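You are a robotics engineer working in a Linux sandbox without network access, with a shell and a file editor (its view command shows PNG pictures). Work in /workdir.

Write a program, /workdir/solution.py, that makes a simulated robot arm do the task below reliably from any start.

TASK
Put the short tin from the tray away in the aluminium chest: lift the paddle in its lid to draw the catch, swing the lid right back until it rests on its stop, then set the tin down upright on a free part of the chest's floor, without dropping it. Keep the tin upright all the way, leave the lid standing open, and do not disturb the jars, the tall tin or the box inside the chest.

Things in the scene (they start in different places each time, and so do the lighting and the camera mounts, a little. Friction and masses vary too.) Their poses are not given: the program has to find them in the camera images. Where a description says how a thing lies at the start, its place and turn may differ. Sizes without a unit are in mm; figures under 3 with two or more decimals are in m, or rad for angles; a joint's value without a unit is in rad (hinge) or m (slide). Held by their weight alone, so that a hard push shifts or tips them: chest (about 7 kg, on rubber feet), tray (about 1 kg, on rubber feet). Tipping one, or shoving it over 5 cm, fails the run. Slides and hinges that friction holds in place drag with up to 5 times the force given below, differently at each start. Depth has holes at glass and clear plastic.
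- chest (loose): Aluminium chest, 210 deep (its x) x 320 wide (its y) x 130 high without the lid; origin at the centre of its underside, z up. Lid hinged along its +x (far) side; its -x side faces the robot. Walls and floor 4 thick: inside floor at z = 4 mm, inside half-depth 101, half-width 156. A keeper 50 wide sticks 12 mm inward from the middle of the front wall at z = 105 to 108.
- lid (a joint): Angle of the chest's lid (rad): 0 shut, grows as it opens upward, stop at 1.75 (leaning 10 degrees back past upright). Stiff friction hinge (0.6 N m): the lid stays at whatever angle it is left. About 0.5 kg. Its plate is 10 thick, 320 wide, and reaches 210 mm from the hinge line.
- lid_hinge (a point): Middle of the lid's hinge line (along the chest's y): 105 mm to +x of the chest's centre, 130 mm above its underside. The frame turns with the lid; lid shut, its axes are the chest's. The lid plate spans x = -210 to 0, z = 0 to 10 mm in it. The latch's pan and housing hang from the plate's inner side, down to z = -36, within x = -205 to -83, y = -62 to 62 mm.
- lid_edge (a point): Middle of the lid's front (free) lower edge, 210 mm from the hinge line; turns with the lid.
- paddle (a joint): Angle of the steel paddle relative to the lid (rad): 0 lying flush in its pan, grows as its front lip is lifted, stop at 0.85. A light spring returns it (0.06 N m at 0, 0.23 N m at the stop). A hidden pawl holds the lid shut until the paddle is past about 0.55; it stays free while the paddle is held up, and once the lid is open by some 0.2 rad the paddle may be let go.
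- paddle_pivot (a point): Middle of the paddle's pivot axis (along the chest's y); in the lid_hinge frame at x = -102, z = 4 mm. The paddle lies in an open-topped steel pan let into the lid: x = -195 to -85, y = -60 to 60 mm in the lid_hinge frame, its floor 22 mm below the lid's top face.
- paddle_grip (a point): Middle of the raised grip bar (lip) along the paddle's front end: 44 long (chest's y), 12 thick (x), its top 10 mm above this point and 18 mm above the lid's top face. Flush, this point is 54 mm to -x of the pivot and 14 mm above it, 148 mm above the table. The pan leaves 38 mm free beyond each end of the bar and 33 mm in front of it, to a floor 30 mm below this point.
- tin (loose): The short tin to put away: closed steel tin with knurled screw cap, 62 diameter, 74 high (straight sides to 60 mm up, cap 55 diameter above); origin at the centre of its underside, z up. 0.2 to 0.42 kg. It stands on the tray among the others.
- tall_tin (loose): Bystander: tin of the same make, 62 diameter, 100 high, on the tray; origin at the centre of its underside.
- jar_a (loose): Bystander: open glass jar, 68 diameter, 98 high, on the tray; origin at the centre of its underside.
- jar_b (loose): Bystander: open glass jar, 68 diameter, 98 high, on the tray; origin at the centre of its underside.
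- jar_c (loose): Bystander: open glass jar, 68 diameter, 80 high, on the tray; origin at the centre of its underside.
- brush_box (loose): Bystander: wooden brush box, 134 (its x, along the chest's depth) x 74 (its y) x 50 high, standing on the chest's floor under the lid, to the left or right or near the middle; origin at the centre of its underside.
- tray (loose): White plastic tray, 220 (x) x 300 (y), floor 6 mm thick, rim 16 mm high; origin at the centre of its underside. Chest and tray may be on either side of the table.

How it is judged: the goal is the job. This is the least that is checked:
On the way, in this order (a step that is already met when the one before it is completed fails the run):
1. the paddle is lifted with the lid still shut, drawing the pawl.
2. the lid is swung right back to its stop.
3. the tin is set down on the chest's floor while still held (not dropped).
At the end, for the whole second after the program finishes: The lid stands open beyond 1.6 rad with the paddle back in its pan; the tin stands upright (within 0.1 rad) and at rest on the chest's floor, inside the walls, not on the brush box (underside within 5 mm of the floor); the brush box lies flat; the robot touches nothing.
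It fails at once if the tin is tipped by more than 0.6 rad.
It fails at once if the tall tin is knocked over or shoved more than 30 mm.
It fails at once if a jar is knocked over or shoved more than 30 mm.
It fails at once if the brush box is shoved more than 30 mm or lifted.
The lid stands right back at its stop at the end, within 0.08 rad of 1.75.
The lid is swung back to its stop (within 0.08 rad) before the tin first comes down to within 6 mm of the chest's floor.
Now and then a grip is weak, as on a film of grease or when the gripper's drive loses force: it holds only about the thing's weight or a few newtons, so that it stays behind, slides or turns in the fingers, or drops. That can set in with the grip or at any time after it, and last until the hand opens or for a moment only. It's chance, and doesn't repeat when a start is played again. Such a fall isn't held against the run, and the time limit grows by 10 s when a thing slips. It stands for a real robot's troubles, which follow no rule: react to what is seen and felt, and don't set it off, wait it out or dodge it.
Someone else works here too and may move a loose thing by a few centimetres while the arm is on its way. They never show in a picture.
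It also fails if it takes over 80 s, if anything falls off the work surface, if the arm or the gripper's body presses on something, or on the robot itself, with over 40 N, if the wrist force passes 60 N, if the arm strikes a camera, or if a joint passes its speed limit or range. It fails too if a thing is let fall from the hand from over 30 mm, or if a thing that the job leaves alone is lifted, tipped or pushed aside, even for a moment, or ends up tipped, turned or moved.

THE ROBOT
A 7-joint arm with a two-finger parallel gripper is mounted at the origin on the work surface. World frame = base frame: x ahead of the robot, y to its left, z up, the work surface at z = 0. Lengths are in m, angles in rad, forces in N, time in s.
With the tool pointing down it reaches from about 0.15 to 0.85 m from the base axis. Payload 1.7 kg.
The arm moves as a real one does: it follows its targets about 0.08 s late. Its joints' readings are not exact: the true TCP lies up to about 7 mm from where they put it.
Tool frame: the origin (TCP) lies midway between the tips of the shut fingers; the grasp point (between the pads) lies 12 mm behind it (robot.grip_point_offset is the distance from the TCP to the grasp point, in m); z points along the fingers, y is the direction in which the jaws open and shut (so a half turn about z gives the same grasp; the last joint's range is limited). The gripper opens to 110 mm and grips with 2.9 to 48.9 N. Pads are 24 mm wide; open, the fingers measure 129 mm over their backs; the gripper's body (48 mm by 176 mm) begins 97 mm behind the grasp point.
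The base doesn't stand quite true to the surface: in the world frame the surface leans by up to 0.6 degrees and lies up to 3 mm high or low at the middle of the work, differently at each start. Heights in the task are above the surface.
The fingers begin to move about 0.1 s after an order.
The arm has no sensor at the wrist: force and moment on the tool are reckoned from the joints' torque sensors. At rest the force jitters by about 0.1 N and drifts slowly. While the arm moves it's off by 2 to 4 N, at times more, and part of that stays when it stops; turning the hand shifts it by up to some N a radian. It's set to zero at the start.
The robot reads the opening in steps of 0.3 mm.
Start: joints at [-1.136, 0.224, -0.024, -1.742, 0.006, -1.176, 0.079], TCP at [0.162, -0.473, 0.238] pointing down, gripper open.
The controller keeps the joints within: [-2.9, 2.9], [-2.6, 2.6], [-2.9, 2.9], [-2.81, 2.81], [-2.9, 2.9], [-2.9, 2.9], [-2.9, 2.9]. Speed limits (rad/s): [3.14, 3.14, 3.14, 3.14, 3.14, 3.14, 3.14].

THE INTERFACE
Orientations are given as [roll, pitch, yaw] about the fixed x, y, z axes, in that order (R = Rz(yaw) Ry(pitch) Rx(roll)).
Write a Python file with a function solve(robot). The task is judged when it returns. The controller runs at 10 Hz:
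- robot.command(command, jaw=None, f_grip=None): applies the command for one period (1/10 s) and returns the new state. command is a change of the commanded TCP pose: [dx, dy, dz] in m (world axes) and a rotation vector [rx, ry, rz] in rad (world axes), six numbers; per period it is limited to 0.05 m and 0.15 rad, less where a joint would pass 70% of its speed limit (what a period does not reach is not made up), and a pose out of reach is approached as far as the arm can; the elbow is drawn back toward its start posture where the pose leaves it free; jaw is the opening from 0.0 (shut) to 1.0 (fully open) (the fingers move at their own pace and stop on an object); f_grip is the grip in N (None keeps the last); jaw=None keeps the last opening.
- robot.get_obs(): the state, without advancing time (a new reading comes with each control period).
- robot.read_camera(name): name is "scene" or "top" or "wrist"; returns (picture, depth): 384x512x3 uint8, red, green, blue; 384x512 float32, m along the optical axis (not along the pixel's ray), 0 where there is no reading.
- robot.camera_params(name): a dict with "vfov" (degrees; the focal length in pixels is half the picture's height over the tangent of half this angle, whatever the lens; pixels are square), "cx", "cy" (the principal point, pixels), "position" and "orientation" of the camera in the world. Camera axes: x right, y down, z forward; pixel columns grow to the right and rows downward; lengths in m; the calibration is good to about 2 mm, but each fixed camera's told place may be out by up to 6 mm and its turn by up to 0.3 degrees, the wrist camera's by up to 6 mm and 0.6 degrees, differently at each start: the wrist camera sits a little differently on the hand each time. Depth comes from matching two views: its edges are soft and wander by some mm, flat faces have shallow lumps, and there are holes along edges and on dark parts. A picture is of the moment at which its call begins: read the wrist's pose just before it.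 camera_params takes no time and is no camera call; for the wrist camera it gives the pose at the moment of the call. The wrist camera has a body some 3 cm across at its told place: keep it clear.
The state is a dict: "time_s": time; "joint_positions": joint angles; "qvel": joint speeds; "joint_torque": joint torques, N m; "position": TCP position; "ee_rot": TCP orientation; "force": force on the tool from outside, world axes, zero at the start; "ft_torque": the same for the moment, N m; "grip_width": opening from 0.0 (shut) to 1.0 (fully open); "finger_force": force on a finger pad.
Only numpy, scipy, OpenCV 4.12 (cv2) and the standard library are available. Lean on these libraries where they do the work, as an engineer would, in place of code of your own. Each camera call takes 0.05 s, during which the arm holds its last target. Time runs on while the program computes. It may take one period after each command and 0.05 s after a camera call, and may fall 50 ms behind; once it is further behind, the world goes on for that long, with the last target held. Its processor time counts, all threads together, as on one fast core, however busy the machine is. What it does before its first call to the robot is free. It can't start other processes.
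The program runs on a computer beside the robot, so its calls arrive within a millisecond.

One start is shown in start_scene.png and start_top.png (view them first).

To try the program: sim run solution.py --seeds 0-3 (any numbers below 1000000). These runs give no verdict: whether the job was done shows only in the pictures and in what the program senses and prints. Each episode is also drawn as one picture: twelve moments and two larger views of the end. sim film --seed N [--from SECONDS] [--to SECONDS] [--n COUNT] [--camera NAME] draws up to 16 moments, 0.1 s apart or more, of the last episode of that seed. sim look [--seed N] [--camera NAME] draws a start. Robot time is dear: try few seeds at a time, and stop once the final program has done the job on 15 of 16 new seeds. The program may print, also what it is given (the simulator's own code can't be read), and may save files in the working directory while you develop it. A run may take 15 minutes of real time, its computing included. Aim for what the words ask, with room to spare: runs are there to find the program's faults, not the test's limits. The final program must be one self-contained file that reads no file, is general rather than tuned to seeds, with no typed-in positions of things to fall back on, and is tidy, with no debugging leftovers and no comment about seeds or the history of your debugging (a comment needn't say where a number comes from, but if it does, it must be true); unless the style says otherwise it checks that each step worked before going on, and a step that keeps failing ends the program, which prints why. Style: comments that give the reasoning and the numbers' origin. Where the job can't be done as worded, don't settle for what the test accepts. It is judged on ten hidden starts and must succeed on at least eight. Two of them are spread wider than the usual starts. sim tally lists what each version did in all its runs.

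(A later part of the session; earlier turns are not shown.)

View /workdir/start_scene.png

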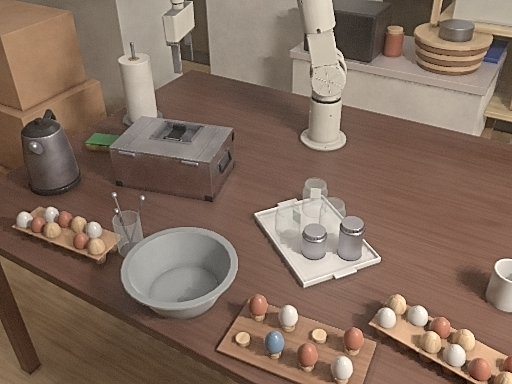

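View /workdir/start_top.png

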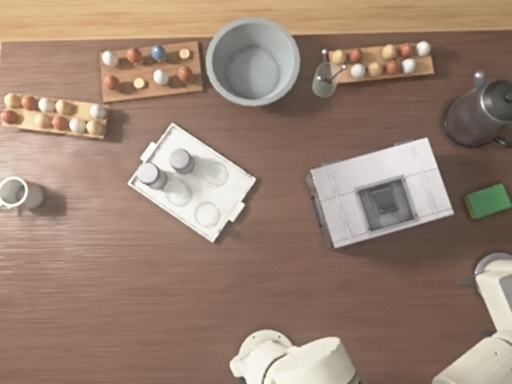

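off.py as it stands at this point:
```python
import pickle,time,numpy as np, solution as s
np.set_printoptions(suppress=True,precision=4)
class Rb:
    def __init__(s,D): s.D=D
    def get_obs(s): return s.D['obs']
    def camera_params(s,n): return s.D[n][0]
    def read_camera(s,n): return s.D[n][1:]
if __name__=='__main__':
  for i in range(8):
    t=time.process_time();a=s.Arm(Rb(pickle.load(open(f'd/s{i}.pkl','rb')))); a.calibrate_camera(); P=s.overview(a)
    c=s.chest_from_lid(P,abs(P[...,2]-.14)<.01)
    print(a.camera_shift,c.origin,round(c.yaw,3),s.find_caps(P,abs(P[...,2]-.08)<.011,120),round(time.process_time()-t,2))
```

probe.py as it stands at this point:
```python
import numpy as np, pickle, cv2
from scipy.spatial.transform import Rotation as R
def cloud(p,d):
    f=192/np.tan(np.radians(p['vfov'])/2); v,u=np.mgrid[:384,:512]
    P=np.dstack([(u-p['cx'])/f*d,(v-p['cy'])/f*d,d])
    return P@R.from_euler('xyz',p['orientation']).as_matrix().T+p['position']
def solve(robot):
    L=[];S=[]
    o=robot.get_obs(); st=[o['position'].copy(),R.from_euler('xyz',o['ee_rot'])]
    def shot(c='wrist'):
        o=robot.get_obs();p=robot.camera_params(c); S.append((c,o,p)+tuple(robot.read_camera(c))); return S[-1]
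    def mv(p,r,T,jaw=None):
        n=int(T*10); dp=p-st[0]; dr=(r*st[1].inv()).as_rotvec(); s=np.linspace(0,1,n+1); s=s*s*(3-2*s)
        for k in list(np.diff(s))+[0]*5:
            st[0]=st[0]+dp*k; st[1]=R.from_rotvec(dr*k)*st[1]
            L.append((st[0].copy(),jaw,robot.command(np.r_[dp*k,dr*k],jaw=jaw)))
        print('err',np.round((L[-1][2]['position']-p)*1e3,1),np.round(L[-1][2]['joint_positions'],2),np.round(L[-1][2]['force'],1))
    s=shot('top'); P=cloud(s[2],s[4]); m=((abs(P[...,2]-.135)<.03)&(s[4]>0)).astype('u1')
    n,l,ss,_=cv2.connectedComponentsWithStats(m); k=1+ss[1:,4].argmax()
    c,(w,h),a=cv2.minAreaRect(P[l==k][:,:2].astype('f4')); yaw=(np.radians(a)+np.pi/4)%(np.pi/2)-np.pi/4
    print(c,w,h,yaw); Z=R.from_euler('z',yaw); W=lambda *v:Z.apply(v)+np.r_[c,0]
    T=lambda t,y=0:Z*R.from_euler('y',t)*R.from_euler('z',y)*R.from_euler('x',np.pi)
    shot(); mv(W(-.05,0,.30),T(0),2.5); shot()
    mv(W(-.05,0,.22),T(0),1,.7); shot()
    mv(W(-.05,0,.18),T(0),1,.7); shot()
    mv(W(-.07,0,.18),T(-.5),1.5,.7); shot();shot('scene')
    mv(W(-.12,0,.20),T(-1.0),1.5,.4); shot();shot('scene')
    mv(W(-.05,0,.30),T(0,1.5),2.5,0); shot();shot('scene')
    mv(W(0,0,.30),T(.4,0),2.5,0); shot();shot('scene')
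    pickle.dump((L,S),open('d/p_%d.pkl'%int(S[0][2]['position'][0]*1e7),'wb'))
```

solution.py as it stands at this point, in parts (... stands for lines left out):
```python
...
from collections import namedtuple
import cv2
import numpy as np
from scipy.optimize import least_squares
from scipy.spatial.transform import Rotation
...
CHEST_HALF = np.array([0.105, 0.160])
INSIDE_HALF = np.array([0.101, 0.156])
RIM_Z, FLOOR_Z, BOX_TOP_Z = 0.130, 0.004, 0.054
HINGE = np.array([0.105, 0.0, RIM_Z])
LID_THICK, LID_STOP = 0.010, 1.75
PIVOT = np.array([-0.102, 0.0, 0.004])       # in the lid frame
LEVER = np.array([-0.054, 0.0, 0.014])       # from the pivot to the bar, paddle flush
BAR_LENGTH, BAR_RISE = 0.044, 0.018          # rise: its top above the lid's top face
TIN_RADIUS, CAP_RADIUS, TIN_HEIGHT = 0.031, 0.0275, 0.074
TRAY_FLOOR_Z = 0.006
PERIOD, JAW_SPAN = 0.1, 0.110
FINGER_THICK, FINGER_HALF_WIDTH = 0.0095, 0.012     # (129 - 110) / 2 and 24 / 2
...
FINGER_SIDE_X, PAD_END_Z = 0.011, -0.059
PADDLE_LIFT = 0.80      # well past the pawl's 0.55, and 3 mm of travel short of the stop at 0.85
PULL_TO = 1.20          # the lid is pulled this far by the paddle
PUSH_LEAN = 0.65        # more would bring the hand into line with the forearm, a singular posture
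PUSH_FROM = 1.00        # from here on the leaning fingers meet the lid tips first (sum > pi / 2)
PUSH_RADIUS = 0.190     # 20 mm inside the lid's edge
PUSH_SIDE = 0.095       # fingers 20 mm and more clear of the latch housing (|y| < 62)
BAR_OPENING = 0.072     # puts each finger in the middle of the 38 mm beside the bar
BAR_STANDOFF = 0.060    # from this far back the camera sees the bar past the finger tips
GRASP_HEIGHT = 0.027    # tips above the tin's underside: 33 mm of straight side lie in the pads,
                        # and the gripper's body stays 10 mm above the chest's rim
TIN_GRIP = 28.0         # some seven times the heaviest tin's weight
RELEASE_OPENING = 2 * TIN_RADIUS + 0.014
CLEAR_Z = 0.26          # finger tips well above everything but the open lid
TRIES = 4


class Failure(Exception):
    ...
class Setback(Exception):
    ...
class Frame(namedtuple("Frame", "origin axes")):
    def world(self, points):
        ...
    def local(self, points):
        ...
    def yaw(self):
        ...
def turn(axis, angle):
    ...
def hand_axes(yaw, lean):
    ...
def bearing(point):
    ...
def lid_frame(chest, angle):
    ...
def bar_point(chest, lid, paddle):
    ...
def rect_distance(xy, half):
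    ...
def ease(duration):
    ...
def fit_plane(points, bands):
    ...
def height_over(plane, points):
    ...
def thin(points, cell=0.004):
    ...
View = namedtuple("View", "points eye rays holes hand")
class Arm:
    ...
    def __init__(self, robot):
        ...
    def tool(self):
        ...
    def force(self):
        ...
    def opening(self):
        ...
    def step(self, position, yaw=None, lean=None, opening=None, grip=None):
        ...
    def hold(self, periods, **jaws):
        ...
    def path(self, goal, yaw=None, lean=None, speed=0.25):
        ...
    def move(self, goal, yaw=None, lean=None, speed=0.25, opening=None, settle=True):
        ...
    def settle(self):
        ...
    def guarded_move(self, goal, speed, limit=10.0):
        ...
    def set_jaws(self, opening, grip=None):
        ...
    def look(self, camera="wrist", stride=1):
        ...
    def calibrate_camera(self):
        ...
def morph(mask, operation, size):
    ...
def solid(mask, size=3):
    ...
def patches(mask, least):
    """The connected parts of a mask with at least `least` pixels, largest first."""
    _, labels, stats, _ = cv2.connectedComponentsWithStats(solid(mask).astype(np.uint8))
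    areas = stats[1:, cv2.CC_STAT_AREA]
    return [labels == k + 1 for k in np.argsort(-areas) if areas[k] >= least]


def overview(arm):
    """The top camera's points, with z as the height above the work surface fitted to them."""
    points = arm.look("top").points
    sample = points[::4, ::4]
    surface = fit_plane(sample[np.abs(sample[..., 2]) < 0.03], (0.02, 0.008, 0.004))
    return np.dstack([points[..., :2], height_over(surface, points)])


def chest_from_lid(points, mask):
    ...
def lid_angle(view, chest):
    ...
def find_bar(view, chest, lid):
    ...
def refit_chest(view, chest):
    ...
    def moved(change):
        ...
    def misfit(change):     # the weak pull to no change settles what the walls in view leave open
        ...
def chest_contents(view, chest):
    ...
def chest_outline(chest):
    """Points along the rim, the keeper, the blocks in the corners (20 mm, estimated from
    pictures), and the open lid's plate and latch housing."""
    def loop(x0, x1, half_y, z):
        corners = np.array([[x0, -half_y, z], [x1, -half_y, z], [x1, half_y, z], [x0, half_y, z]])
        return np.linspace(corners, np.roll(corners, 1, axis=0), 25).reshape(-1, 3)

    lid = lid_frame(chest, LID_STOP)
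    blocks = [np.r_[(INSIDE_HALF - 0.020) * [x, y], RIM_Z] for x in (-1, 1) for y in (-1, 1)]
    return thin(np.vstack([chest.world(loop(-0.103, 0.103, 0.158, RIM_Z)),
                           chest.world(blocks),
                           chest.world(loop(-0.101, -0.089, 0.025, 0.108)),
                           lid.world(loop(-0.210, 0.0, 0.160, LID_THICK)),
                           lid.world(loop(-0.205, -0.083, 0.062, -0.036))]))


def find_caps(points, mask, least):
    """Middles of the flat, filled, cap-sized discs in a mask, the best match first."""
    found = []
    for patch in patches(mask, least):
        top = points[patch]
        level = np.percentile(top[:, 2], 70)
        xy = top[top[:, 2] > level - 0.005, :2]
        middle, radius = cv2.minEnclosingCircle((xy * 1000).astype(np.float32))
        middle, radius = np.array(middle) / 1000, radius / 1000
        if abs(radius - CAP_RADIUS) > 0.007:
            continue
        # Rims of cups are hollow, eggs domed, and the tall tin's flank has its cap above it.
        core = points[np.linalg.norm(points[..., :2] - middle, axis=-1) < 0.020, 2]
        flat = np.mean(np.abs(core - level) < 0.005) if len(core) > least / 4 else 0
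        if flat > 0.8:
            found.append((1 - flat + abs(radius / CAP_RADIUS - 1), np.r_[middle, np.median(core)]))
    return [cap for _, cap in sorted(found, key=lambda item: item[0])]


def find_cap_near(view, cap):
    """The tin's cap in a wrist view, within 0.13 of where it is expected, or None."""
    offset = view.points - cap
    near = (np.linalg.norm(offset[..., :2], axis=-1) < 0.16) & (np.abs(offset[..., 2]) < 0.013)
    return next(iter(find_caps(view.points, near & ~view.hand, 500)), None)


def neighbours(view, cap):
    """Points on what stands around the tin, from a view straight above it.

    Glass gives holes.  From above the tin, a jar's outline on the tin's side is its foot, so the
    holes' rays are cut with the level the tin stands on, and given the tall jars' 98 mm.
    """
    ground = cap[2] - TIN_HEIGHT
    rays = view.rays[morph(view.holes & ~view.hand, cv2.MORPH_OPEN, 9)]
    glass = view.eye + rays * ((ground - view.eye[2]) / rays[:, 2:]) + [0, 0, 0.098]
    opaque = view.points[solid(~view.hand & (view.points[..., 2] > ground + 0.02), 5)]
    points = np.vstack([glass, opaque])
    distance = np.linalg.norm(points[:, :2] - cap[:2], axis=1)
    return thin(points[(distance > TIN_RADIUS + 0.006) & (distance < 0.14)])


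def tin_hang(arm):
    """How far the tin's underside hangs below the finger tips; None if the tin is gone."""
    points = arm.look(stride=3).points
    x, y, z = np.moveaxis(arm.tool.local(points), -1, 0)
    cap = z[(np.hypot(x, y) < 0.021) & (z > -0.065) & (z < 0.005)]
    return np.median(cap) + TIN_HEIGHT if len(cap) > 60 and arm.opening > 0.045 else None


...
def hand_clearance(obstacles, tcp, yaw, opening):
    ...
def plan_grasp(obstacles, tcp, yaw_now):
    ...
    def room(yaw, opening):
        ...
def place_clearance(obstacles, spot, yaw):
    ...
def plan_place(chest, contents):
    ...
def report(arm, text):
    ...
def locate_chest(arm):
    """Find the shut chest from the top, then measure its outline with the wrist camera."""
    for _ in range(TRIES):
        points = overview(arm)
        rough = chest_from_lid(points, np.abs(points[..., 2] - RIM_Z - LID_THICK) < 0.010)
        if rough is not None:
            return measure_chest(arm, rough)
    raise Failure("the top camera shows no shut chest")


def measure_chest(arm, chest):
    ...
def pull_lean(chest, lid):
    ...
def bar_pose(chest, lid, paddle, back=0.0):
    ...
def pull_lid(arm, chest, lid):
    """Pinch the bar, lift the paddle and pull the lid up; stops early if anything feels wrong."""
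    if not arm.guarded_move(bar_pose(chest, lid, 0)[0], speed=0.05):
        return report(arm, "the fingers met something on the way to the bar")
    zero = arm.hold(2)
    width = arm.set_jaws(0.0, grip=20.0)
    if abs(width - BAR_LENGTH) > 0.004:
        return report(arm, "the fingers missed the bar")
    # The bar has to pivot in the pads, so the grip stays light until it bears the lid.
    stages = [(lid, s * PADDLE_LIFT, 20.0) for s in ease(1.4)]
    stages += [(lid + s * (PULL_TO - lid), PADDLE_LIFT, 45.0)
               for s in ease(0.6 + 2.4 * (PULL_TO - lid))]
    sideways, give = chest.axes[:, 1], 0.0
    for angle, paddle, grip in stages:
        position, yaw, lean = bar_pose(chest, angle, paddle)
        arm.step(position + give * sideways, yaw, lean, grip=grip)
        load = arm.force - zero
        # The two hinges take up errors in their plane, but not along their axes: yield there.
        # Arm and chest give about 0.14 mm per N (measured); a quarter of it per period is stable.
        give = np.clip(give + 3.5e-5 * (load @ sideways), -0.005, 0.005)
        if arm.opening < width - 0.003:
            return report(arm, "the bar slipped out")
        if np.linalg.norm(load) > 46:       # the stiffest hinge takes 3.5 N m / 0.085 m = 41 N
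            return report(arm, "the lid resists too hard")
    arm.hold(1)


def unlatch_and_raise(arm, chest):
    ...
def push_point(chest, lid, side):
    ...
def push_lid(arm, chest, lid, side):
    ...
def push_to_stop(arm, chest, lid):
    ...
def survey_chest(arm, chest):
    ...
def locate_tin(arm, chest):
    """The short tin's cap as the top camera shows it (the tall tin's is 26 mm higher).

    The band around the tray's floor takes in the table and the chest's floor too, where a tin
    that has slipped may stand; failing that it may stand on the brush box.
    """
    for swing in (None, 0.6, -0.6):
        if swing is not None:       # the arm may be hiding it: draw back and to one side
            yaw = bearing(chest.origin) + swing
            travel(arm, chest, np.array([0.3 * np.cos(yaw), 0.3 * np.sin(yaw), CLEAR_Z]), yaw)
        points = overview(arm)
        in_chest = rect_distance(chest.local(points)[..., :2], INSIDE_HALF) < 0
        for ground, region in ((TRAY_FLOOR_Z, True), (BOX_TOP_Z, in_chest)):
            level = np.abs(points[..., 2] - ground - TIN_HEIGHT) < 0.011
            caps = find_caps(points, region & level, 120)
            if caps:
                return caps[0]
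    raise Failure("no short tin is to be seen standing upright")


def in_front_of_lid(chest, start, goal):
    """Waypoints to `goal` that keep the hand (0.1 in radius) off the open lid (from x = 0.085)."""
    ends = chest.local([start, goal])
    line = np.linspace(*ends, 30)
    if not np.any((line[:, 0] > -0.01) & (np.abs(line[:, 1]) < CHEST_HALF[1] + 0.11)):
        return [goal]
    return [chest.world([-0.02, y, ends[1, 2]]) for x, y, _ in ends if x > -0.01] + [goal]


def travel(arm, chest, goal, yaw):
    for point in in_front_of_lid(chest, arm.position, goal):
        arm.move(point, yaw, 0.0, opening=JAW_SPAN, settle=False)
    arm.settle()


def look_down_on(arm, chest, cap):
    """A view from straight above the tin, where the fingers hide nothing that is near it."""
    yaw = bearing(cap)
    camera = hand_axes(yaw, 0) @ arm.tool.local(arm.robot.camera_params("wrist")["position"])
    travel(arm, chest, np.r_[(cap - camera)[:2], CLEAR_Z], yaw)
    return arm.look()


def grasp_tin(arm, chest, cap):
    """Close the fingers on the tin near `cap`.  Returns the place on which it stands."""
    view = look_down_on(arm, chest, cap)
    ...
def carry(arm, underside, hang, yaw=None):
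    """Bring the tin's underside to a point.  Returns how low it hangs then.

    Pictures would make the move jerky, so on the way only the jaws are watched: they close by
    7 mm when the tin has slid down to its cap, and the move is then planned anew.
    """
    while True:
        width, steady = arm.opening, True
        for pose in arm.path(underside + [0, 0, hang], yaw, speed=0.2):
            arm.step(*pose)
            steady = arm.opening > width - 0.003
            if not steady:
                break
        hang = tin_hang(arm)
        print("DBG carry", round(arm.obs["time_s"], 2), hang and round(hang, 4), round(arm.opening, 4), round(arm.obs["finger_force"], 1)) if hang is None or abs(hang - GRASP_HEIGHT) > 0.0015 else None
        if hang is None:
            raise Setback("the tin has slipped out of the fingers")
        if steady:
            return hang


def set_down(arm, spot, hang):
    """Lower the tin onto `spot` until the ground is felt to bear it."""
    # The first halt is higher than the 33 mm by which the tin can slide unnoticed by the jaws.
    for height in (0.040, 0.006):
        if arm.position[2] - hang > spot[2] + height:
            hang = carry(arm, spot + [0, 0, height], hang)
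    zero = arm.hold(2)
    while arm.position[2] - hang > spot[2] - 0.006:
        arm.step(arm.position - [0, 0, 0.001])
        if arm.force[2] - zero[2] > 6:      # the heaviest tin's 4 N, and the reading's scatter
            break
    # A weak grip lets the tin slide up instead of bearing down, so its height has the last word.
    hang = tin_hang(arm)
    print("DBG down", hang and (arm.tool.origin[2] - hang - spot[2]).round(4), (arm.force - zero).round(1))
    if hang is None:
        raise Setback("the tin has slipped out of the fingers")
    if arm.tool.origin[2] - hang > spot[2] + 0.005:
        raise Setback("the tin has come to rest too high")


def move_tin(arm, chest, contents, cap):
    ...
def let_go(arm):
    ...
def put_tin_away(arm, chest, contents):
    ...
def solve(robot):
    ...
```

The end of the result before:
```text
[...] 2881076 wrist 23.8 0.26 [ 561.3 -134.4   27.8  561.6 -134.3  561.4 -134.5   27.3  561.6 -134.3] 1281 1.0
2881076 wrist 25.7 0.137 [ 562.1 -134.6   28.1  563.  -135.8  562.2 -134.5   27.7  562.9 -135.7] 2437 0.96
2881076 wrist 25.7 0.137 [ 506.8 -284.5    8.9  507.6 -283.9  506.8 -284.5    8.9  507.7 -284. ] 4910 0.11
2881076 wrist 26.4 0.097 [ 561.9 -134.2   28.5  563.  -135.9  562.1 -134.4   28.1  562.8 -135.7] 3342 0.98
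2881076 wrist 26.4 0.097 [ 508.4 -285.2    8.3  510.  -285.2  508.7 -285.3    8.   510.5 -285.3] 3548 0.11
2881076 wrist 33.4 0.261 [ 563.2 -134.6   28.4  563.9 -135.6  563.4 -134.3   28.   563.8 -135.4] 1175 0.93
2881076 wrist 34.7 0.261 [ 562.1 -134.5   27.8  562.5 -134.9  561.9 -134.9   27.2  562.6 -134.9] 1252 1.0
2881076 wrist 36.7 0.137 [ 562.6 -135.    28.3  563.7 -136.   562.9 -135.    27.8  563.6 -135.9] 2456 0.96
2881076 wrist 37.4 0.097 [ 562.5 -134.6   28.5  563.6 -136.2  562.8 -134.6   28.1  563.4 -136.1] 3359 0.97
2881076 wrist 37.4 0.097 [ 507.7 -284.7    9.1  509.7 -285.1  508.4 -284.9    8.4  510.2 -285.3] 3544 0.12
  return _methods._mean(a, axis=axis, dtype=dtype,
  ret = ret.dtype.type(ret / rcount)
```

```bash
cd /workdir; rm d/r_*; head -9 ed.py > edh.py; cat edh.py - > ed.py <<'E'
rep('''def overview(arm):
    """The top camera's points, with z as the height above the work surface fitted to them."""
    points = arm.look("top").points
    sample = points[::4, ::4]''','''def overview(arm):
    """The top camera's view, with z as the height above the work surface fitted to it."""
    view = arm.look("top")
    sample = view.points[::4, ::4]''')
rep('''    return np.dstack([points[..., :2], height_over(surface, points)])''','''    view.points[..., 2] = height_over(surface, view.points)
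    return view''')
rep('''        points = overview(arm)
        rough''','''        points = overview(arm).points
        rough''')
between("def find_caps","def find_cap_near",'''def find_caps(view, mask, least):
    """Middles of the flat, filled, cap-sized discs in a mask, the best match first."""
    found = []
    for patch in patches(mask, least):
        top = view.points[patch]
        level = np.percentile(top[:, 2], 70)
        xy = top[top[:, 2] > level - 0.004, :2]
        middle, radius = cv2.minEnclosingCircle((xy * 1000).astype(np.float32))
        middle, radius = np.array(middle) / 1000, radius / 1000
        if abs(radius - CAP_RADIUS) > 0.007:
            continue
        # Rays through a cap's core all end on it.  Those through the rim of a cup, the dome of
        # an egg or a slice of the tall tin end higher or lower.
        through = np.linalg.norm(cut_rays(view, level)[..., :2] - middle, axis=-1) < 0.020
        core = view.points[through & ~view.holes & ~view.hand, 2]
        flat = np.mean(np.abs(core - level) < 0.005) if len(core) > least / 4 else 0
        if flat > 0.75:
            found.append((1 - flat + abs(radius / CAP_RADIUS - 1), np.r_[middle, np.median(core)]))
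    return [cap for _, cap in sorted(found, key=lambda item: item[0])]


''')
rep('''def overview(arm):''','''def cut_rays(view, level):
    """Where each pixel's ray passes the height `level`."""
    return view.eye + view.rays * ((level - view.eye[2]) / view.rays[..., 2:])


def overview(arm):''')
rep("find_caps(view.points, near","find_caps(view, near")
between("    rays = view.rays[morph","    opaque =",'''    wide_holes = morph(view.holes & ~view.hand, cv2.MORPH_OPEN, 9)
    glass = cut_rays(view, ground)[wide_holes] + [0, 0, 0.098]
''')
between("        points = overview(arm)\n        in_chest","            if caps:",'''        view = overview(arm)
        in_chest = rect_distance(chest.local(view.points)[..., :2], INSIDE_HALF) < 0
        for ground, region in ((TRAY_FLOOR_Z, True), (BOX_TOP_Z, in_chest)):
            level = np.abs(view.points[..., 2] - ground - TIN_HEIGHT) < 0.011
            caps = find_caps(view, region & level, 120)
''')
rep("(20 mm, estimated","(24 mm, estimated");rep("INSIDE_HALF - 0.020","INSIDE_HALF - 0.024")
open('solution.py','w').write(s)
E
python3 ed.py; sed -i 's/S.append((n,o,p)+tuple(r))/S.append((n,o,p,r[0][::2,::2].copy(),r[1]))/; s/pickle.dump((L,S)/pickle.dump((L,S[:1]+S[1:][-24:])/' wrap.txt
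cat > inj.txt <<'E'

_s2 = solve
def solve(robot):
    # loses the bar once or twice, at a lift that depends on the start
    k=int(robot.camera_params('top')['position'][0]*1e7)
    lifts={2984829:[.015,.085],2915481:[.05,.05],3256783:[.108]}[k]; st={'z':None,'lost':False}
    class W:
        def __getattr__(s,k): return getattr(robot,k)
        def command(s,c,jaw=None,f_grip=None):
            z=robot.get_obs()['position'][2]
            if f_grip==20 and jaw==0: st['z']=z
            if jaw: st['z']=None; st['lost']=False
            if st['z'] and lifts and not st['lost'] and z>st['z']+lifts[0]: lifts.pop(0); st['lost']=True
            return robot.command(c,jaw=jaw,f_grip=2.9 if st['lost'] else f_grip)
    _s2(W())
E
cat solution.py wrap.txt inj.txt > inj.py; sim run inj.py --seeds 3,6,9
```

```text
seed 3: ran (50.76 s, 0.06 s of it while the program computed)
  peaks (forces smoothed over 0.04 s; joint_speed as a share of its limit): {'wrist_N': 15.76, 'joint_speed': 0.48}
  printed:
    DBG shift [-0.0023  0.0001 -0.001 ]
      7.7 s  the bar slipped out
      9.2 s  lid pulled to 0.14 rad
    DBG shift [-0.0004  0.0003 -0.0002]
     14.6 s  the bar slipped out
     16.1 s  lid pulled to 0.30 rad
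    DBG shift [-0.0003  0.     -0.0001]
     24.3 s  lid pulled to 1.13 rad
    DBG chest [ 0.572 -0.197  0.001] 0.06
    DBG push 1.76 11.8 [5.8 5.3 4.6 5.8]
     31.9 s  lid pushed to 1.75 rad
    DBG grasp [0.5371 0.3781 0.0837] 1.21 0.088 0.0251
    DBG place [-0.015  0.085  0.004] -0.0 [ 0.0016  0.001  -0.0001] 0.0222
    DBG down -0.0011 [-3.6  0.9  9.3]
    DBG end [ 0.0017 -0.0017 -0.0005]
     49.4 s  the tin stands in the open chest
    key 2915481 qmax [1.14 0.74 0.36 2.05 0.38 1.89 0.76] q6min 0.47 q4min 0.66
seed 6: ran (43.55 s, 0.1 s of it while the program computed)
  peaks (forces smoothed over 0.04 s; joint_speed as a share of its limit): {'wrist_N': 15.4, 'joint_speed': 0.47}
  printed:
    DBG shift [-0.0023  0.0024  0.0004]
     10.0 s  the bar slipped out
     11.5 s  lid pulled to 0.76 rad
    DBG shift [ 0.0008 -0.0035 -0.001 ]
     18.6 s  lid pulled to 1.15 rad
    DBG chest [0.513 0.203 0.006] -0.05
    DBG push 1.76 14.3 [7.1 5.9 5.8 7.8]
     26.2 s  lid pushed to 1.74 rad
    DBG grasp [ 0.4545 -0.1541  0.0862] -1.63 0.088 0.0228
    DBG place [-0.035  0.075  0.004] 0.0 [ 0.0004  0.0009 -0.0008] 0.0315
    DBG down -0.0004 [-1.  -0.2  6.6]
    DBG end [0.0016 0.0003 0.0005]
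     42.2 s  the tin stands in the open chest
    key 3256783 qmax [1.14 0.66 0.54 2.23 0.61 1.91 1.37] q6min 0.55 q4min 0.79
seed 9: ran (50.55 s, 0.05 s of it while the program computed)
  peaks (forces smoothed over 0.04 s; joint_speed as a share of its limit): {'wrist_N': 15.24, 'joint_speed': 0.48}
  printed:
    DBG shift [-0.004   0.0008 -0.0008]
      7.1 s  the bar slipped out
      8.6 s  lid pulled to -0.01 rad
    DBG shift [-0.     -0.      0.0011]
     14.7 s  the bar slipped out
     16.2 s  lid pulled to 0.45 rad
    DBG shift [0.0017 0.0008 0.0008]
     24.0 s  lid pulled to 1.17 rad
    DBG chest [ 0.482 -0.286  0.006] 0.17
    DBG push 1.775 12.1 [3.3 3.6 4.5 6.5]
     31.9 s  lid pushed to 1.76 rad
    DBG grasp [0.5053 0.2126 0.0831] -0.5 0.088 0.0275
    DBG place [-0.015  0.1    0.004] -1.5 [ 0.0018  0.0023 -0.0003] 0.0232
    DBG down -0.002 [-0.5  0.1 12.5]
    DBG end [ 0.0014 -0.0027 -0.0007]
     49.2 s  the tin stands in the open chest
    key 2984829 qmax [1.14 0.62 0.31 2.03 0.64 1.85 1.88] q6min 0.69 q4min 0.87
seed 3 drawn, picture: /workdir/pics/film_23_3.png
seed 6 drawn, picture: /workdir/pics/film_23_6.png
seed 9 drawn, picture: /workdir/pics/film_23_9.png
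3 run
```

```bash
cd /workdir; cat solution.py wrap.txt > dev.py && sim run dev.py --seeds 10-19 | grep -v drawn
```

```text
seed 10: ran (39.47 s, 0.07 s of it while the program computed)
  peaks (forces smoothed over 0.04 s; joint_speed as a share of its limit): {'wrist_N': 15.29, 'joint_speed': 0.47}
  printed:
    DBG shift [-0.0027  0.0016 -0.0001]
     12.4 s  lid pulled to 1.19 rad
    DBG chest [0.467 0.208 0.006] -0.18
    DBG push 1.76 9.7 [5.7 4.9 5.8 6.2]
     20.1 s  lid pushed to 1.75 rad
    DBG grasp [ 0.4329 -0.3844  0.0844] -1.53 0.088 0.0286
    DBG place [-0.035 -0.08   0.004] -0.0 [-0.0015 -0.0014  0.0006] 0.0293
    DBG down -0.0017 [-0.7 -0.1  6.8]
    DBG end [ 0.0025  0.     -0.0007]
     38.1 s  the tin stands in the open chest
    key 3250651 qmax [1.14 0.61 0.56 2.29 0.69 1.9  1.27] q6min 0.63 q4min 0.94
seed 11: ran (37.11 s, 0.06 s of it while the program computed)
  peaks (forces smoothed over 0.04 s; joint_speed as a share of its limit): {'wrist_N': 15.82, 'joint_speed': 0.47}
  printed:
    DBG shift [-0.0025  0.0047 -0.0009]
     12.8 s  lid pulled to 1.16 rad
    DBG chest [ 0.577  0.229 -0.   ] -0.25
    DBG push 1.75 11.5 [7.2 5.8 4.6 6.4]
     20.1 s  lid pushed to 1.75 rad
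    DBG grasp [ 0.4495 -0.1639  0.081 ] 0.15 0.08 0.0181
    DBG place [-0.015  0.085  0.004] -0.0 [0.0002 0.0012 0.0001] 0.0255
    DBG down -0.0009 [-2.3 -1.5  7.1]
    DBG end [ 0.002  -0.0016 -0.0006]
     35.8 s  the tin stands in the open chest
    key 2816598 qmax [1.14 0.72 0.54 2.08 0.77 1.84 1.52] q6min 0.58 q4min 0.7
seed 12: ran (35.94 s, 0.09 s of it while the program computed)
  peaks (forces smoothed over 0.04 s; joint_speed as a share of its limit): {'wrist_N': 14.99, 'joint_speed': 0.41}
  printed:
    DBG shift [-0.0026  0.0007 -0.0006]
     10.8 s  lid pulled to 1.15 rad
    DBG chest [ 0.468 -0.327  0.006] -0.17
    DBG push 1.76 13.8 [6.4 4.7 5.6 7.4]
     18.4 s  lid pushed to 1.75 rad
    DBG grasp [0.4649 0.2286 0.084 ] 0.56 0.088 0.0262
    DBG place [-0.035  0.07   0.004] 0.0 [0.0014 0.0012 0.0001] 0.032
    DBG down -0.0013 [-0.   2.   9.1]
    DBG end [ 0.0011 -0.0012 -0.0008]
     34.6 s  the tin stands in the open chest
    key 2909839 qmax [1.14 0.69 0.3  2.07 0.38 1.91 0.79] q6min 0.55 q4min 0.75
seed 13: ran (36.21 s, 0.06 s of it while the program computed)
  peaks (forces smoothed over 0.04 s; joint_speed as a share of its limit): {'wrist_N': 15.5, 'joint_speed': 0.49}
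  printed:
    DBG shift [-0.0028  0.0023  0.0007]
     11.3 s  lid pulled to 1.18 rad
    DBG chest [ 0.554 -0.192  0.003] -0.12
    DBG push 1.765 11.6 [8.1 7.2 7.4 6.2]
     18.9 s  lid pushed to 1.76 rad
    DBG grasp [0.3911 0.3608 0.0851] 1.05 0.088 0.0295
    DBG place [-0.035  0.075  0.004] -0.0 [0.0005 0.0022 0.0007] 0.0307
    DBG down -0.0008 [-1.5  1.3  8.2]
    DBG end [ 0.0028 -0.003  -0.0005]
     34.9 s  the tin stands in the open chest
    key 3212667 qmax [1.14 0.74 0.34 2.11 0.17 1.94 0.34] q6min 0.42 q4min 0.65
seed 14: ran (37.6 s, 0.05 s of it while the program computed)
  peaks (forces smoothed over 0.04 s; joint_speed as a share of its limit): {'wrist_N': 15.62, 'joint_speed': 0.46}
  printed:
    DBG shift [-0.003  -0.0007 -0.001 ]
     11.4 s  lid pulled to 1.13 rad
    DBG chest [ 0.568 -0.282  0.004] 0.21
    DBG push 1.765 12.0 [6.1 5.3 5.6 8.3]
     19.1 s  lid pushed to 1.76 rad
    DBG grasp [0.3942 0.2264 0.0823] -0.58 0.088 0.027
    DBG place [-0.035 -0.07   0.004] -0.0 [-0.0015 -0.0003 -0.0002] 0.0292
    DBG down 0.0002 [-0.9  2.3  7. ]
    DBG end [ 0.0013 -0.001  -0.0002]
     36.2 s  the tin stands in the open chest
    key 3049818 qmax [1.14 0.73 0.35 2.08 0.64 1.84 1.23] q6min 0.63 q4min 0.67
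seed 15: ran (40.57 s, 0.07 s of it while the program computed)
  peaks (forces smoothed over 0.04 s; joint_speed as a share of its limit): {'wrist_N': 15.26, 'joint_speed': 0.47}
  printed:
    DBG shift [-0.0015  0.0032 -0.0007]
     12.6 s  lid pulled to 1.16 rad
    DBG chest [0.525 0.236 0.003] -0.24
    DBG push 1.76 10.8 [6.  6.7 6.9 5.7]
     20.2 s  lid pushed to 1.75 rad
    DBG grasp [ 0.4665 -0.4499  0.078 ] -0.77 0.088 0.0336
    DBG place [-0.035 -0.08   0.004] 0.5 [ 0.     -0.0018  0.0002] 0.0296
    DBG down -0.0022 [-0.7 -0.3  9.4]
    DBG end [ 0.0005 -0.0002 -0.0006]
     39.2 s  the tin stands in the open chest
    key 2847822 qmax [1.14 0.71 0.57 2.17 0.78 1.85 1.47] q6min 0.64 q4min 0.83
seed 16: ran (36.44 s, 0.09 s of it while the program computed)
  peaks (forces smoothed over 0.04 s; joint_speed as a share of its limit): {'wrist_N': 14.56, 'joint_speed': 0.47}
  printed:
    DBG shift [-0.0023  0.0012 -0.0005]
     10.8 s  lid pulled to 1.18 rad
    DBG chest [ 0.501 -0.364  0.008] -0.07
    DBG push 1.77 11.7 [5.  5.3 4.2 5. ]
     18.4 s  lid pushed to 1.76 rad
    DBG grasp [0.4749 0.2493 0.0854] 0.98 0.088 0.0216
    DBG place [-0.035  0.07   0.004] -0.0 [0.0014 0.0017 0.0004] 0.0319
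    DBG down -0.0012 [ 0.3  2.3 10.6]
    DBG end [ 0.0015 -0.0027 -0.0004]
     35.1 s  the tin stands in the open chest
    key 2924635 qmax [1.14 0.73 0.31 1.97 0.54 1.89 1.06] q6min 0.57 q4min 0.65
seed 17: ran (40.25 s, 0.05 s of it while the program computed)
  peaks (forces smoothed over 0.04 s; joint_speed as a share of its limit): {'wrist_N': 15.26, 'joint_speed': 0.46}
  printed:
    DBG shift [-0.0031  0.0022 -0.0007]
     12.9 s  lid pulled to 1.16 rad
    DBG chest [0.451 0.313 0.007] -0.07
    DBG push 1.76 12.6 [4.1 3.9 3.6 7. ]
     20.6 s  lid pushed to 1.75 rad
    DBG grasp [ 0.5549 -0.2655  0.0829] -0.75 0.08 0.0185
    DBG place [-0.035  0.075  0.004] -0.01 [-0.0014  0.0011 -0.0002] 0.0318
    DBG down -0.0007 [-2.7 -0.2  7.3]
    DBG end [ 0.0014 -0.0011 -0.0002]
     38.9 s  the tin stands in the open chest
    key 3148681 qmax [1.14 0.66 0.65 2.22 0.76 1.86 1.42] q6min 0.67 q4min 0.88
seed 18: ran (36.22 s, 0.07 s of it while the program computed)
  peaks (forces smoothed over 0.04 s; joint_speed as a share of its limit): {'wrist_N': 16.87, 'joint_speed': 0.42}
  printed:
    DBG shift [-0.002   0.0016 -0.001 ]
     10.8 s  lid pulled to 1.16 rad
    DBG chest [ 0.46  -0.345  0.005] -0.22
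    DBG push 1.755 9.4 [4.1 4.  5.  3.9]
     18.4 s  lid pushed to 1.75 rad
    DBG grasp [0.4546 0.263  0.0863] 0.52 0.088 0.0417
    DBG place [-0.035  0.075  0.004] 0.0 [0.0009 0.0014 0.0003] 0.03
    DBG down -0.0019 [-1.8  3.  15.3]
    DBG end [ 0.0017 -0.0023 -0.0009]
     34.9 s  the tin stands in the open chest
    key 2897781 qmax [1.14 0.7  0.34 2.07 0.35 1.91 0.77] q6min 0.53 q4min 0.73
seed 19: ran (37.42 s, 0.07 s of it while the program computed)
  peaks (forces smoothed over 0.04 s; joint_speed as a share of its limit): {'wrist_N': 15.47, 'joint_speed': 0.47}
  printed:
    DBG shift [-0.0024  0.0009 -0.0005]
     11.2 s  lid pulled to 1.18 rad
    DBG chest [ 0.523 -0.217  0.003] -0.24
    DBG push 1.75 12.1 [5.6 5.8 5.7 6.5]
     18.6 s  lid pushed to 1.74 rad
    DBG grasp [0.352  0.4235 0.0858] 1.08 0.088 0.026
    DBG place [-0.035 -0.055  0.004] -0.0 [-0.0017 -0.0003 -0.0002] 0.0293
    DBG down -0.0016 [-0.3  1.2  8.5]
    DBG end [ 0.0028 -0.0026 -0.0008]
     36.1 s  the tin stands in the open chest
    key 3060600 qmax [1.14 0.72 0.38 2.14 0.2  1.95 0.33] q6min 0.44 q4min 0.7
10 run
```

```bash
cd /workdir; rm d/r_*; cat edh.py - > ed.py <<'E'
between("def in_front_of_lid","def travel",'''def in_front_of_lid(chest, start, goal):
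    """Waypoints to `goal` that keep the hand (0.1 in radius at any yaw) off the open lid, which
    at the height of the gripper's body begins at x = 0.1 in the chest's frame."""
    wide = CHEST_HALF[1] + 0.12
    ends = chest.local([start, goal])
    line = np.linspace(*ends, 30)
    if not np.any((line[:, 0] > -0.01) & (np.abs(line[:, 1]) < wide)):
        return [goal]

    def way_out(x, y):
        if x <= -0.01:
            return []
        if CHEST_HALF[1] < abs(y) < wide:       # close beside the lid: away from it first
            return [(x, np.copysign(wide, y)), (-0.02, np.copysign(wide, y))]
        return [(-0.02, y)]

    corners = way_out(*ends[0, :2]) + way_out(*ends[1, :2])[::-1]
    return [chest.world([x, y, ends[1, 2]]) for x, y in corners] + [goal]


''')
rep("TIN_GRIP = 28.0         # some seven times the heaviest tin's weight","TIN_GRIP = 22.0         # five times the heaviest tin's weight; more would only load the wrist\n                        # harder if the tin met something")
between("    # The first halt is higher","    zero = arm.hold(2)\n    while",'''    # Quickly only as far as the tips would still clear a tin that had fallen out of them.
    if arm.position[2] - hang > spot[2] + 0.055:
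        hang = carry(arm, spot + [0, 0, 0.055], hang)
    if not arm.guarded_move(spot + [0, 0, hang + 0.006], speed=0.06):
        arm.move(arm.tool.origin + [0, 0, 0.004])       # it has slid, and touched early
    hang = tin_hang(arm)
''')
rep('''    if hang is None:
        raise Setback("the tin has slipped out of the fingers")
    if arm.tool''','''    if arm.tool''')
rep('''        if hang is None:
            raise Setback("the tin has slipped out of the fingers")
''','')
rep('''finger tips; None if the tin is gone."""''','''finger tips, from the depth of its cap."""''')
rep('''    return np.median(cap) + TIN_HEIGHT if len(cap) > 60 and arm.opening > 0.045 else None
''','''    if len(cap) < 60 or arm.opening < 2 * CAP_RADIUS - 0.010:
        raise Setback("the tin has slipped out of the fingers")
    return np.median(cap) + TIN_HEIGHT
''')
open('solution.py','w').write(s)
E
python3 ed.py
cat > inj.txt <<'E'

_s2 = solve
def solve(robot):
    k=int(robot.camera_params('top')['position'][0]*1e7)
    mode={2816598:'lift',2909839:'transit',3212667:'down',3049818:'top'}[k]; st={'p':None,'n':0,'hi':False}
    class W:
        def __getattr__(s,k): return getattr(robot,k)
        def command(s,c,jaw=None,f_grip=None):
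            p=robot.get_obs()['position']
            if f_grip==TIN_GRIP and st['p'] is None: st['p']=p.copy()
            if st['p'] is not None and st['n']<2:
                d=p-st['p']; st['hi']|=d[2]>.15
                if st['n']==1: jaw=0.;st['n']=2
                elif {'lift':d[2]>.04,'top':d[2]>.15,'transit':np.hypot(*d[:2])>.25,'down':st['hi'] and d[2]<.12}[mode]: jaw=.6;st['n']=1
            return robot.command(c,jaw=jaw,f_grip=f_grip)
    _s2(W())
E
cat solution.py wrap.txt inj.txt > inj.py; sim run inj.py --seeds 11-14
```

```text
seed 11: ran (45.03 s, 0.07 s of it while the program computed)
  peaks (forces smoothed over 0.04 s; joint_speed as a share of its limit): {'wrist_N': 15.73, 'joint_speed': 0.47}
  printed:
    DBG shift [-0.0028  0.0047 -0.0009]
     12.7 s  lid pulled to 1.16 rad
    DBG chest [ 0.577  0.229 -0.   ] -0.25
    DBG push 1.75 11.1 [5.2 5.8 4.5 3.3]
     19.9 s  lid pushed to 1.74 rad
    DBG grasp [ 0.4496 -0.1645  0.0809] 0.25 0.088 0.0188
     28.6 s  the tin has slipped out of the fingers
    DBG grasp [ 0.4428 -0.1301  0.0807] 0.21 0.072 0.01
    DBG place [-0.015  0.085  0.004] -0.0 [0.0001 0.0013 0.0001] 0.0255
    DBG down -0.001 [-1.4 -0.2  8.3]
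    DBG end [ 0.0014 -0.0023 -0.0007]
     43.7 s  the tin stands in the open chest
    key 2816598 qmax [1.14 0.72 0.54 2.08 0.76 1.84 1.52] q6min 0.58 q4min 0.7
seed 12: ran (34.88 s, 0.08 s of it while the program computed)
  peaks (forces smoothed over 0.04 s; joint_speed as a share of its limit): {'wrist_N': 14.94, 'joint_speed': 0.41}
  printed:
    DBG shift [-0.0021  0.0004 -0.0006]
     10.9 s  lid pulled to 1.15 rad
    DBG chest [ 0.468 -0.327  0.006] -0.17
    DBG push 1.755 9.6 [6.6 4.9 5.7 6.2]
     18.4 s  lid pushed to 1.75 rad
    DBG grasp [0.4652 0.2282 0.084 ] 0.56 0.088 0.0273
     29.2 s  the tin has slipped out of the fingers
     33.5 s  giving up: no short tin is to be seen standing upright
    key 2909839 qmax [1.14 0.69 0.5  2.18 0.38 1.91 0.79] q6min 0.55 q4min 0.75
seed 13: ran (46.75 s, 0.45 s of it while the program computed)
  peaks (forces smoothed over 0.04 s; joint_speed as a share of its limit): {'wrist_N': 15.42, 'joint_speed': 0.49}
  printed:
    DBG shift [-0.0028  0.0021  0.0007]
     11.3 s  lid pulled to 1.18 rad
    DBG chest [ 0.554 -0.192  0.003] -0.12
    DBG push 1.765 12.3 [8.1 7.1 7.4 6.2]
     18.9 s  lid pushed to 1.76 rad
    DBG grasp [0.3915 0.3605 0.0852] 1.04 0.088 0.0293
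    DBG place [-0.035  0.075  0.004] -0.0 [0.0006 0.0021 0.0007] 0.0307
    DBG carry 31.42 0.072 0.0561 0.0
     31.6 s  the tin has slipped out of the fingers
    DBG grasp [ 0.5599 -0.135   0.0807] 0.06 0.08 0.0101
    DBG place [-0.035  0.075  0.004] -0.0 [0.0007 0.0023 0.0008] 0.031
    DBG down -0.0008 [-0.4  1.5  9.1]
    DBG end [ 0.0024 -0.0028 -0.0005]
     45.4 s  the tin stands in the open chest
    key 3212667 qmax [1.14 0.74 0.34 2.11 0.17 1.94 0.34] q6min 0.42 q4min 0.65
seed 14: ran (55.43 s, 0.07 s of it while the program computed)
  peaks (forces smoothed over 0.04 s; joint_speed as a share of its limit): {'wrist_N': 15.73, 'joint_speed': 0.47}
  printed:
    DBG shift [-0.0033 -0.0008 -0.0009]
     11.3 s  lid pulled to 1.14 rad
    DBG chest [ 0.568 -0.282  0.004] 0.21
    DBG push 1.765 11.3 [7.8 6.3 5.6 5.9]
     18.9 s  lid pushed to 1.76 rad
    DBG grasp [0.394  0.2263 0.0824] -0.58 0.088 0.0269
     28.9 s  the tin has slipped out of the fingers
    DBG grasp [0.2773 0.0951 0.076 ] 1.43 0.072 0.0097
    DBG carry 36.48 0.0389 0.0616 18.3
    DBG down -0.0001 [ 0.9 -1.3  6.1]
     37.5 s  the tin slid in the fingers and was put back
    DBG grasp [0.2777 0.095  0.0759] -0.87 0.072 0.0042
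    DBG place [-0.035 -0.07   0.004] -0.0 [-0.0016 -0.0003 -0.0002] 0.0292
    DBG down 0.0004 [-0.9  1.3  6.5]
    DBG end [ 0.0005 -0.0011 -0.    ]
     54.1 s  the tin stands in the open chest
    key 3049818 qmax [1.14 0.73 0.36 2.46 0.64 1.84 1.36] q6min 0.48 q4min 0.67
seed 11 drawn, picture: /workdir/pics/film_37_11.png
seed 12 drawn, picture: /workdir/pics/film_37_12.png
seed 13 drawn, picture: /workdir/pics/film_37_13.png
seed 14 drawn, picture: /workdir/pics/film_37_14.png
4 run
```

View /workdir/pics/film_37_12.png

View /workdir/pics/film_37_14.png

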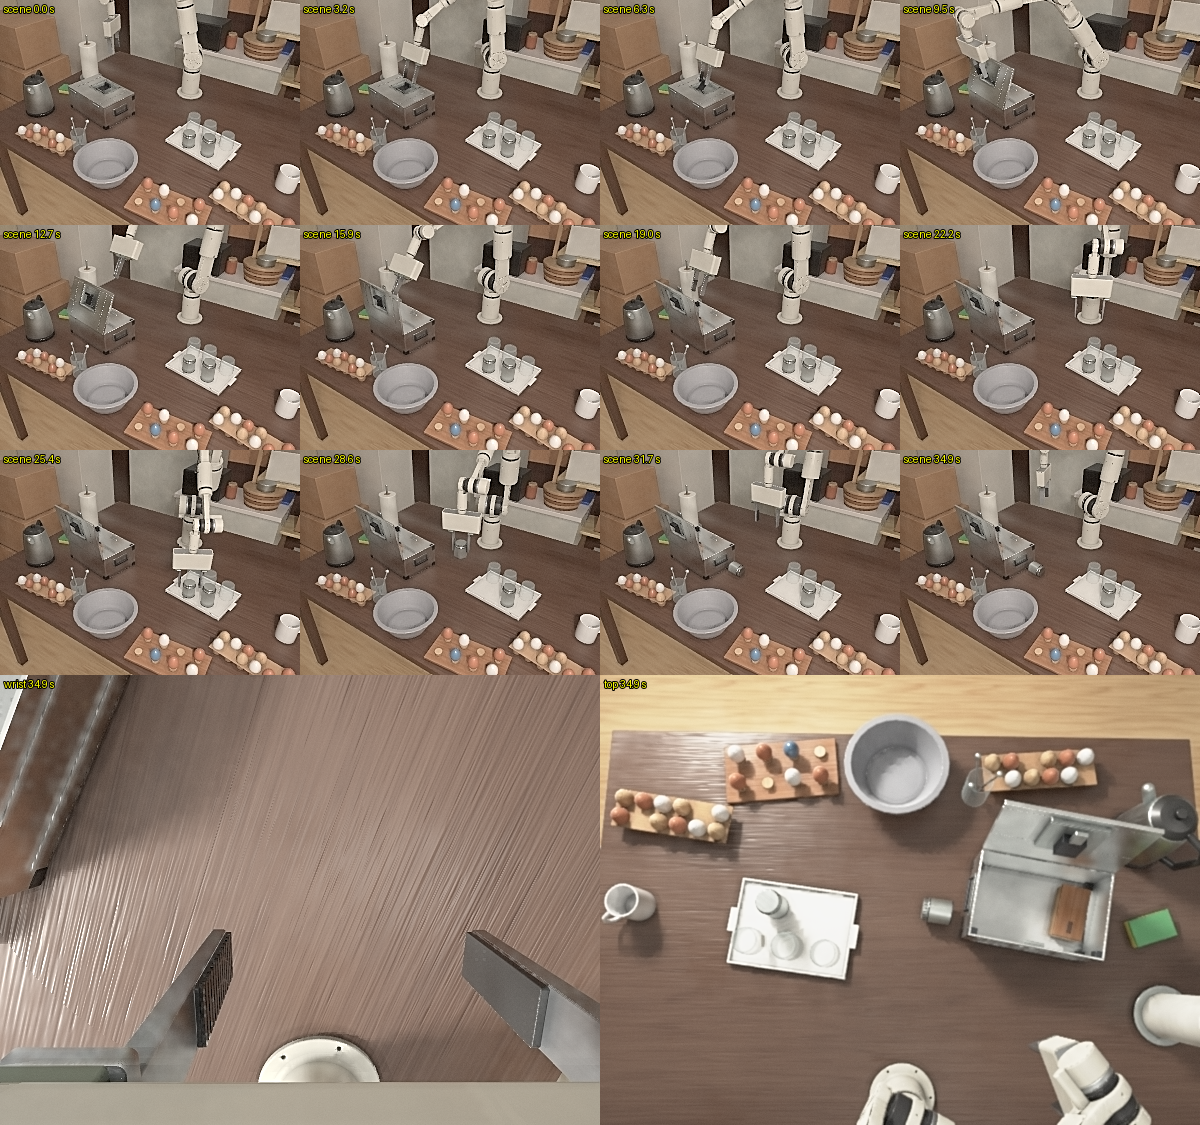

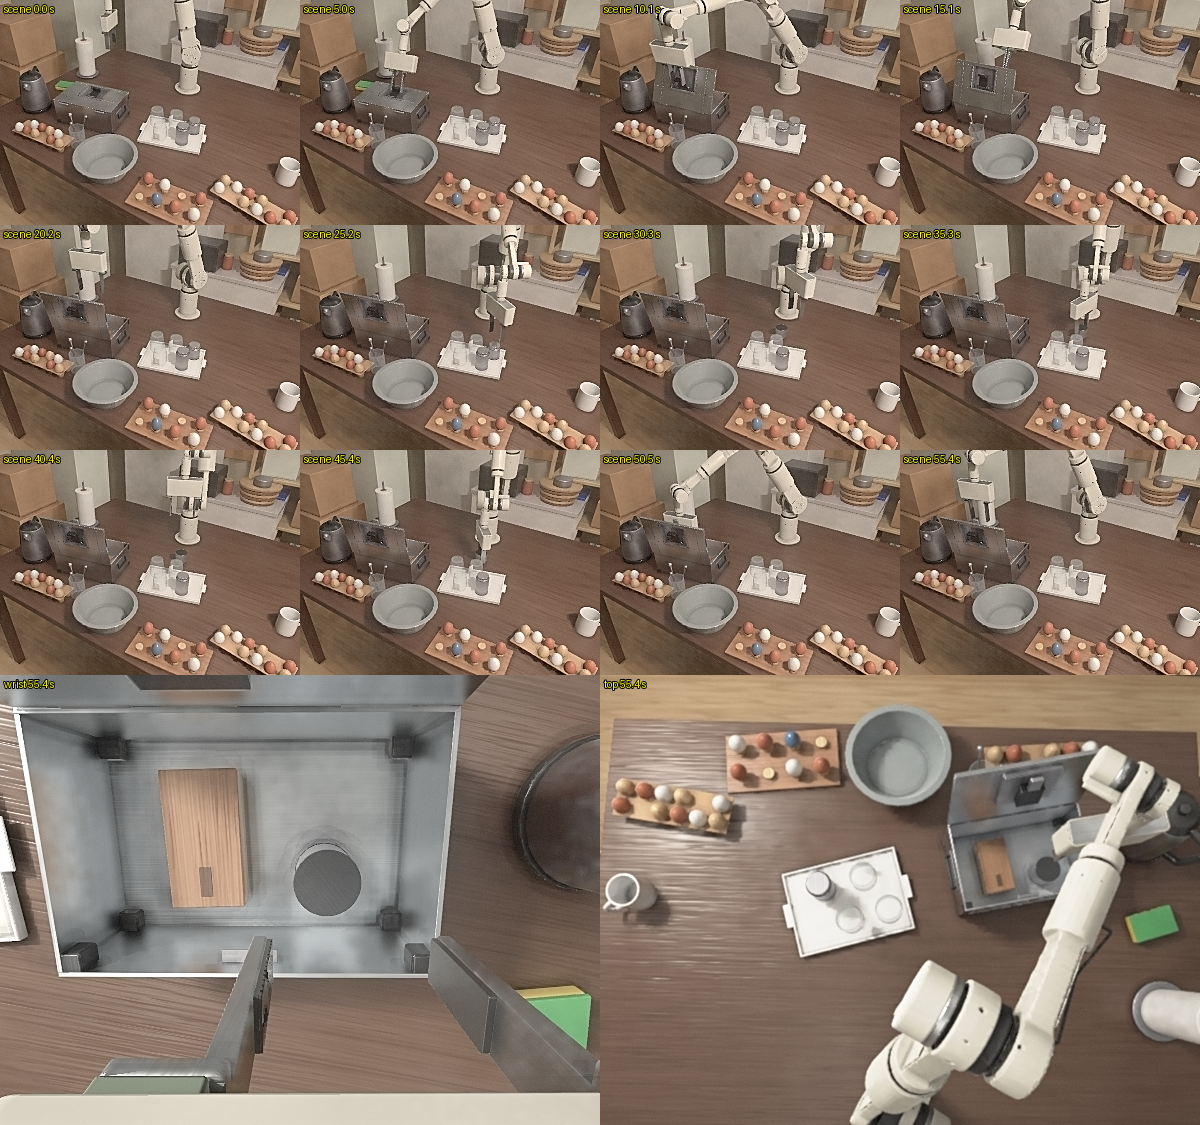

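```bash
cd /workdir; cat > v7.py <<'E'
from off import *
for key in(2816598,2909839,3212667,3049818):
    L,S=pickle.load(open(f'd/r_{key}.pkl','rb'))
    def D(x): return {'obs':x[1],x[0]:x[2:]}
    rb=Rb(D(S[0]));a=s.Arm(rb);a.calibrate_camera()
    for x in S[1:]:
      if x[0]!='wrist' or abs(x[1]['position'][2]-.26)>.01: continue
      rb.D=D(x);v=a.look();c=s.find_cap_near(v,np.r_[a.tool.origin[:2],.082])
      if c is None: continue
      o=v.points-c;r=np.linalg.norm(o[...,:2],axis=-1);r=r[(r<.036)&(abs(o[...,2])<.004)]
      print(key,round(x[1]['time_s'],1),c,np.percentile(r,[98,100]))
E
python3 v7.py
```

```text
2816598 23.5 [ 0.4496 -0.1645  0.0809] [0.0269 0.0277]
2816598 30.2 [ 0.4429 -0.1321  0.0798] [0.0271 0.0285]
2816598 31.1 [ 0.4428 -0.1301  0.0807] [0.0268 0.0277]
2816598 43.7 [0.5872 0.3092 0.0776] [0.027  0.0282]
2909839 22.3 [0.4651 0.2283 0.084 ] [0.027  0.0285]
3212667 22.7 [0.3915 0.3605 0.0852] [0.0269 0.0278]
3212667 33.5 [ 0.5597 -0.1349  0.0803] [0.027  0.0281]
3212667 34.3 [ 0.5599 -0.135   0.0807] [0.0271 0.0282]
3212667 45.4 [ 0.5336 -0.1159  0.08  ] [0.0269 0.0279]
3049818 30.5 [0.2871 0.1013 0.0723] [0.0351 0.036 ]
3049818 31.7 [0.2773 0.0951 0.076 ] [0.0303 0.0312]
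3049818 39.3 [0.2788 0.0933 0.075 ] [0.0304 0.0316]
3049818 40.8 [0.2777 0.095  0.0759] [0.0306 0.0315]
3049818 54.1 [ 0.5506 -0.3589  0.0825] [0.0306 0.0318]
```

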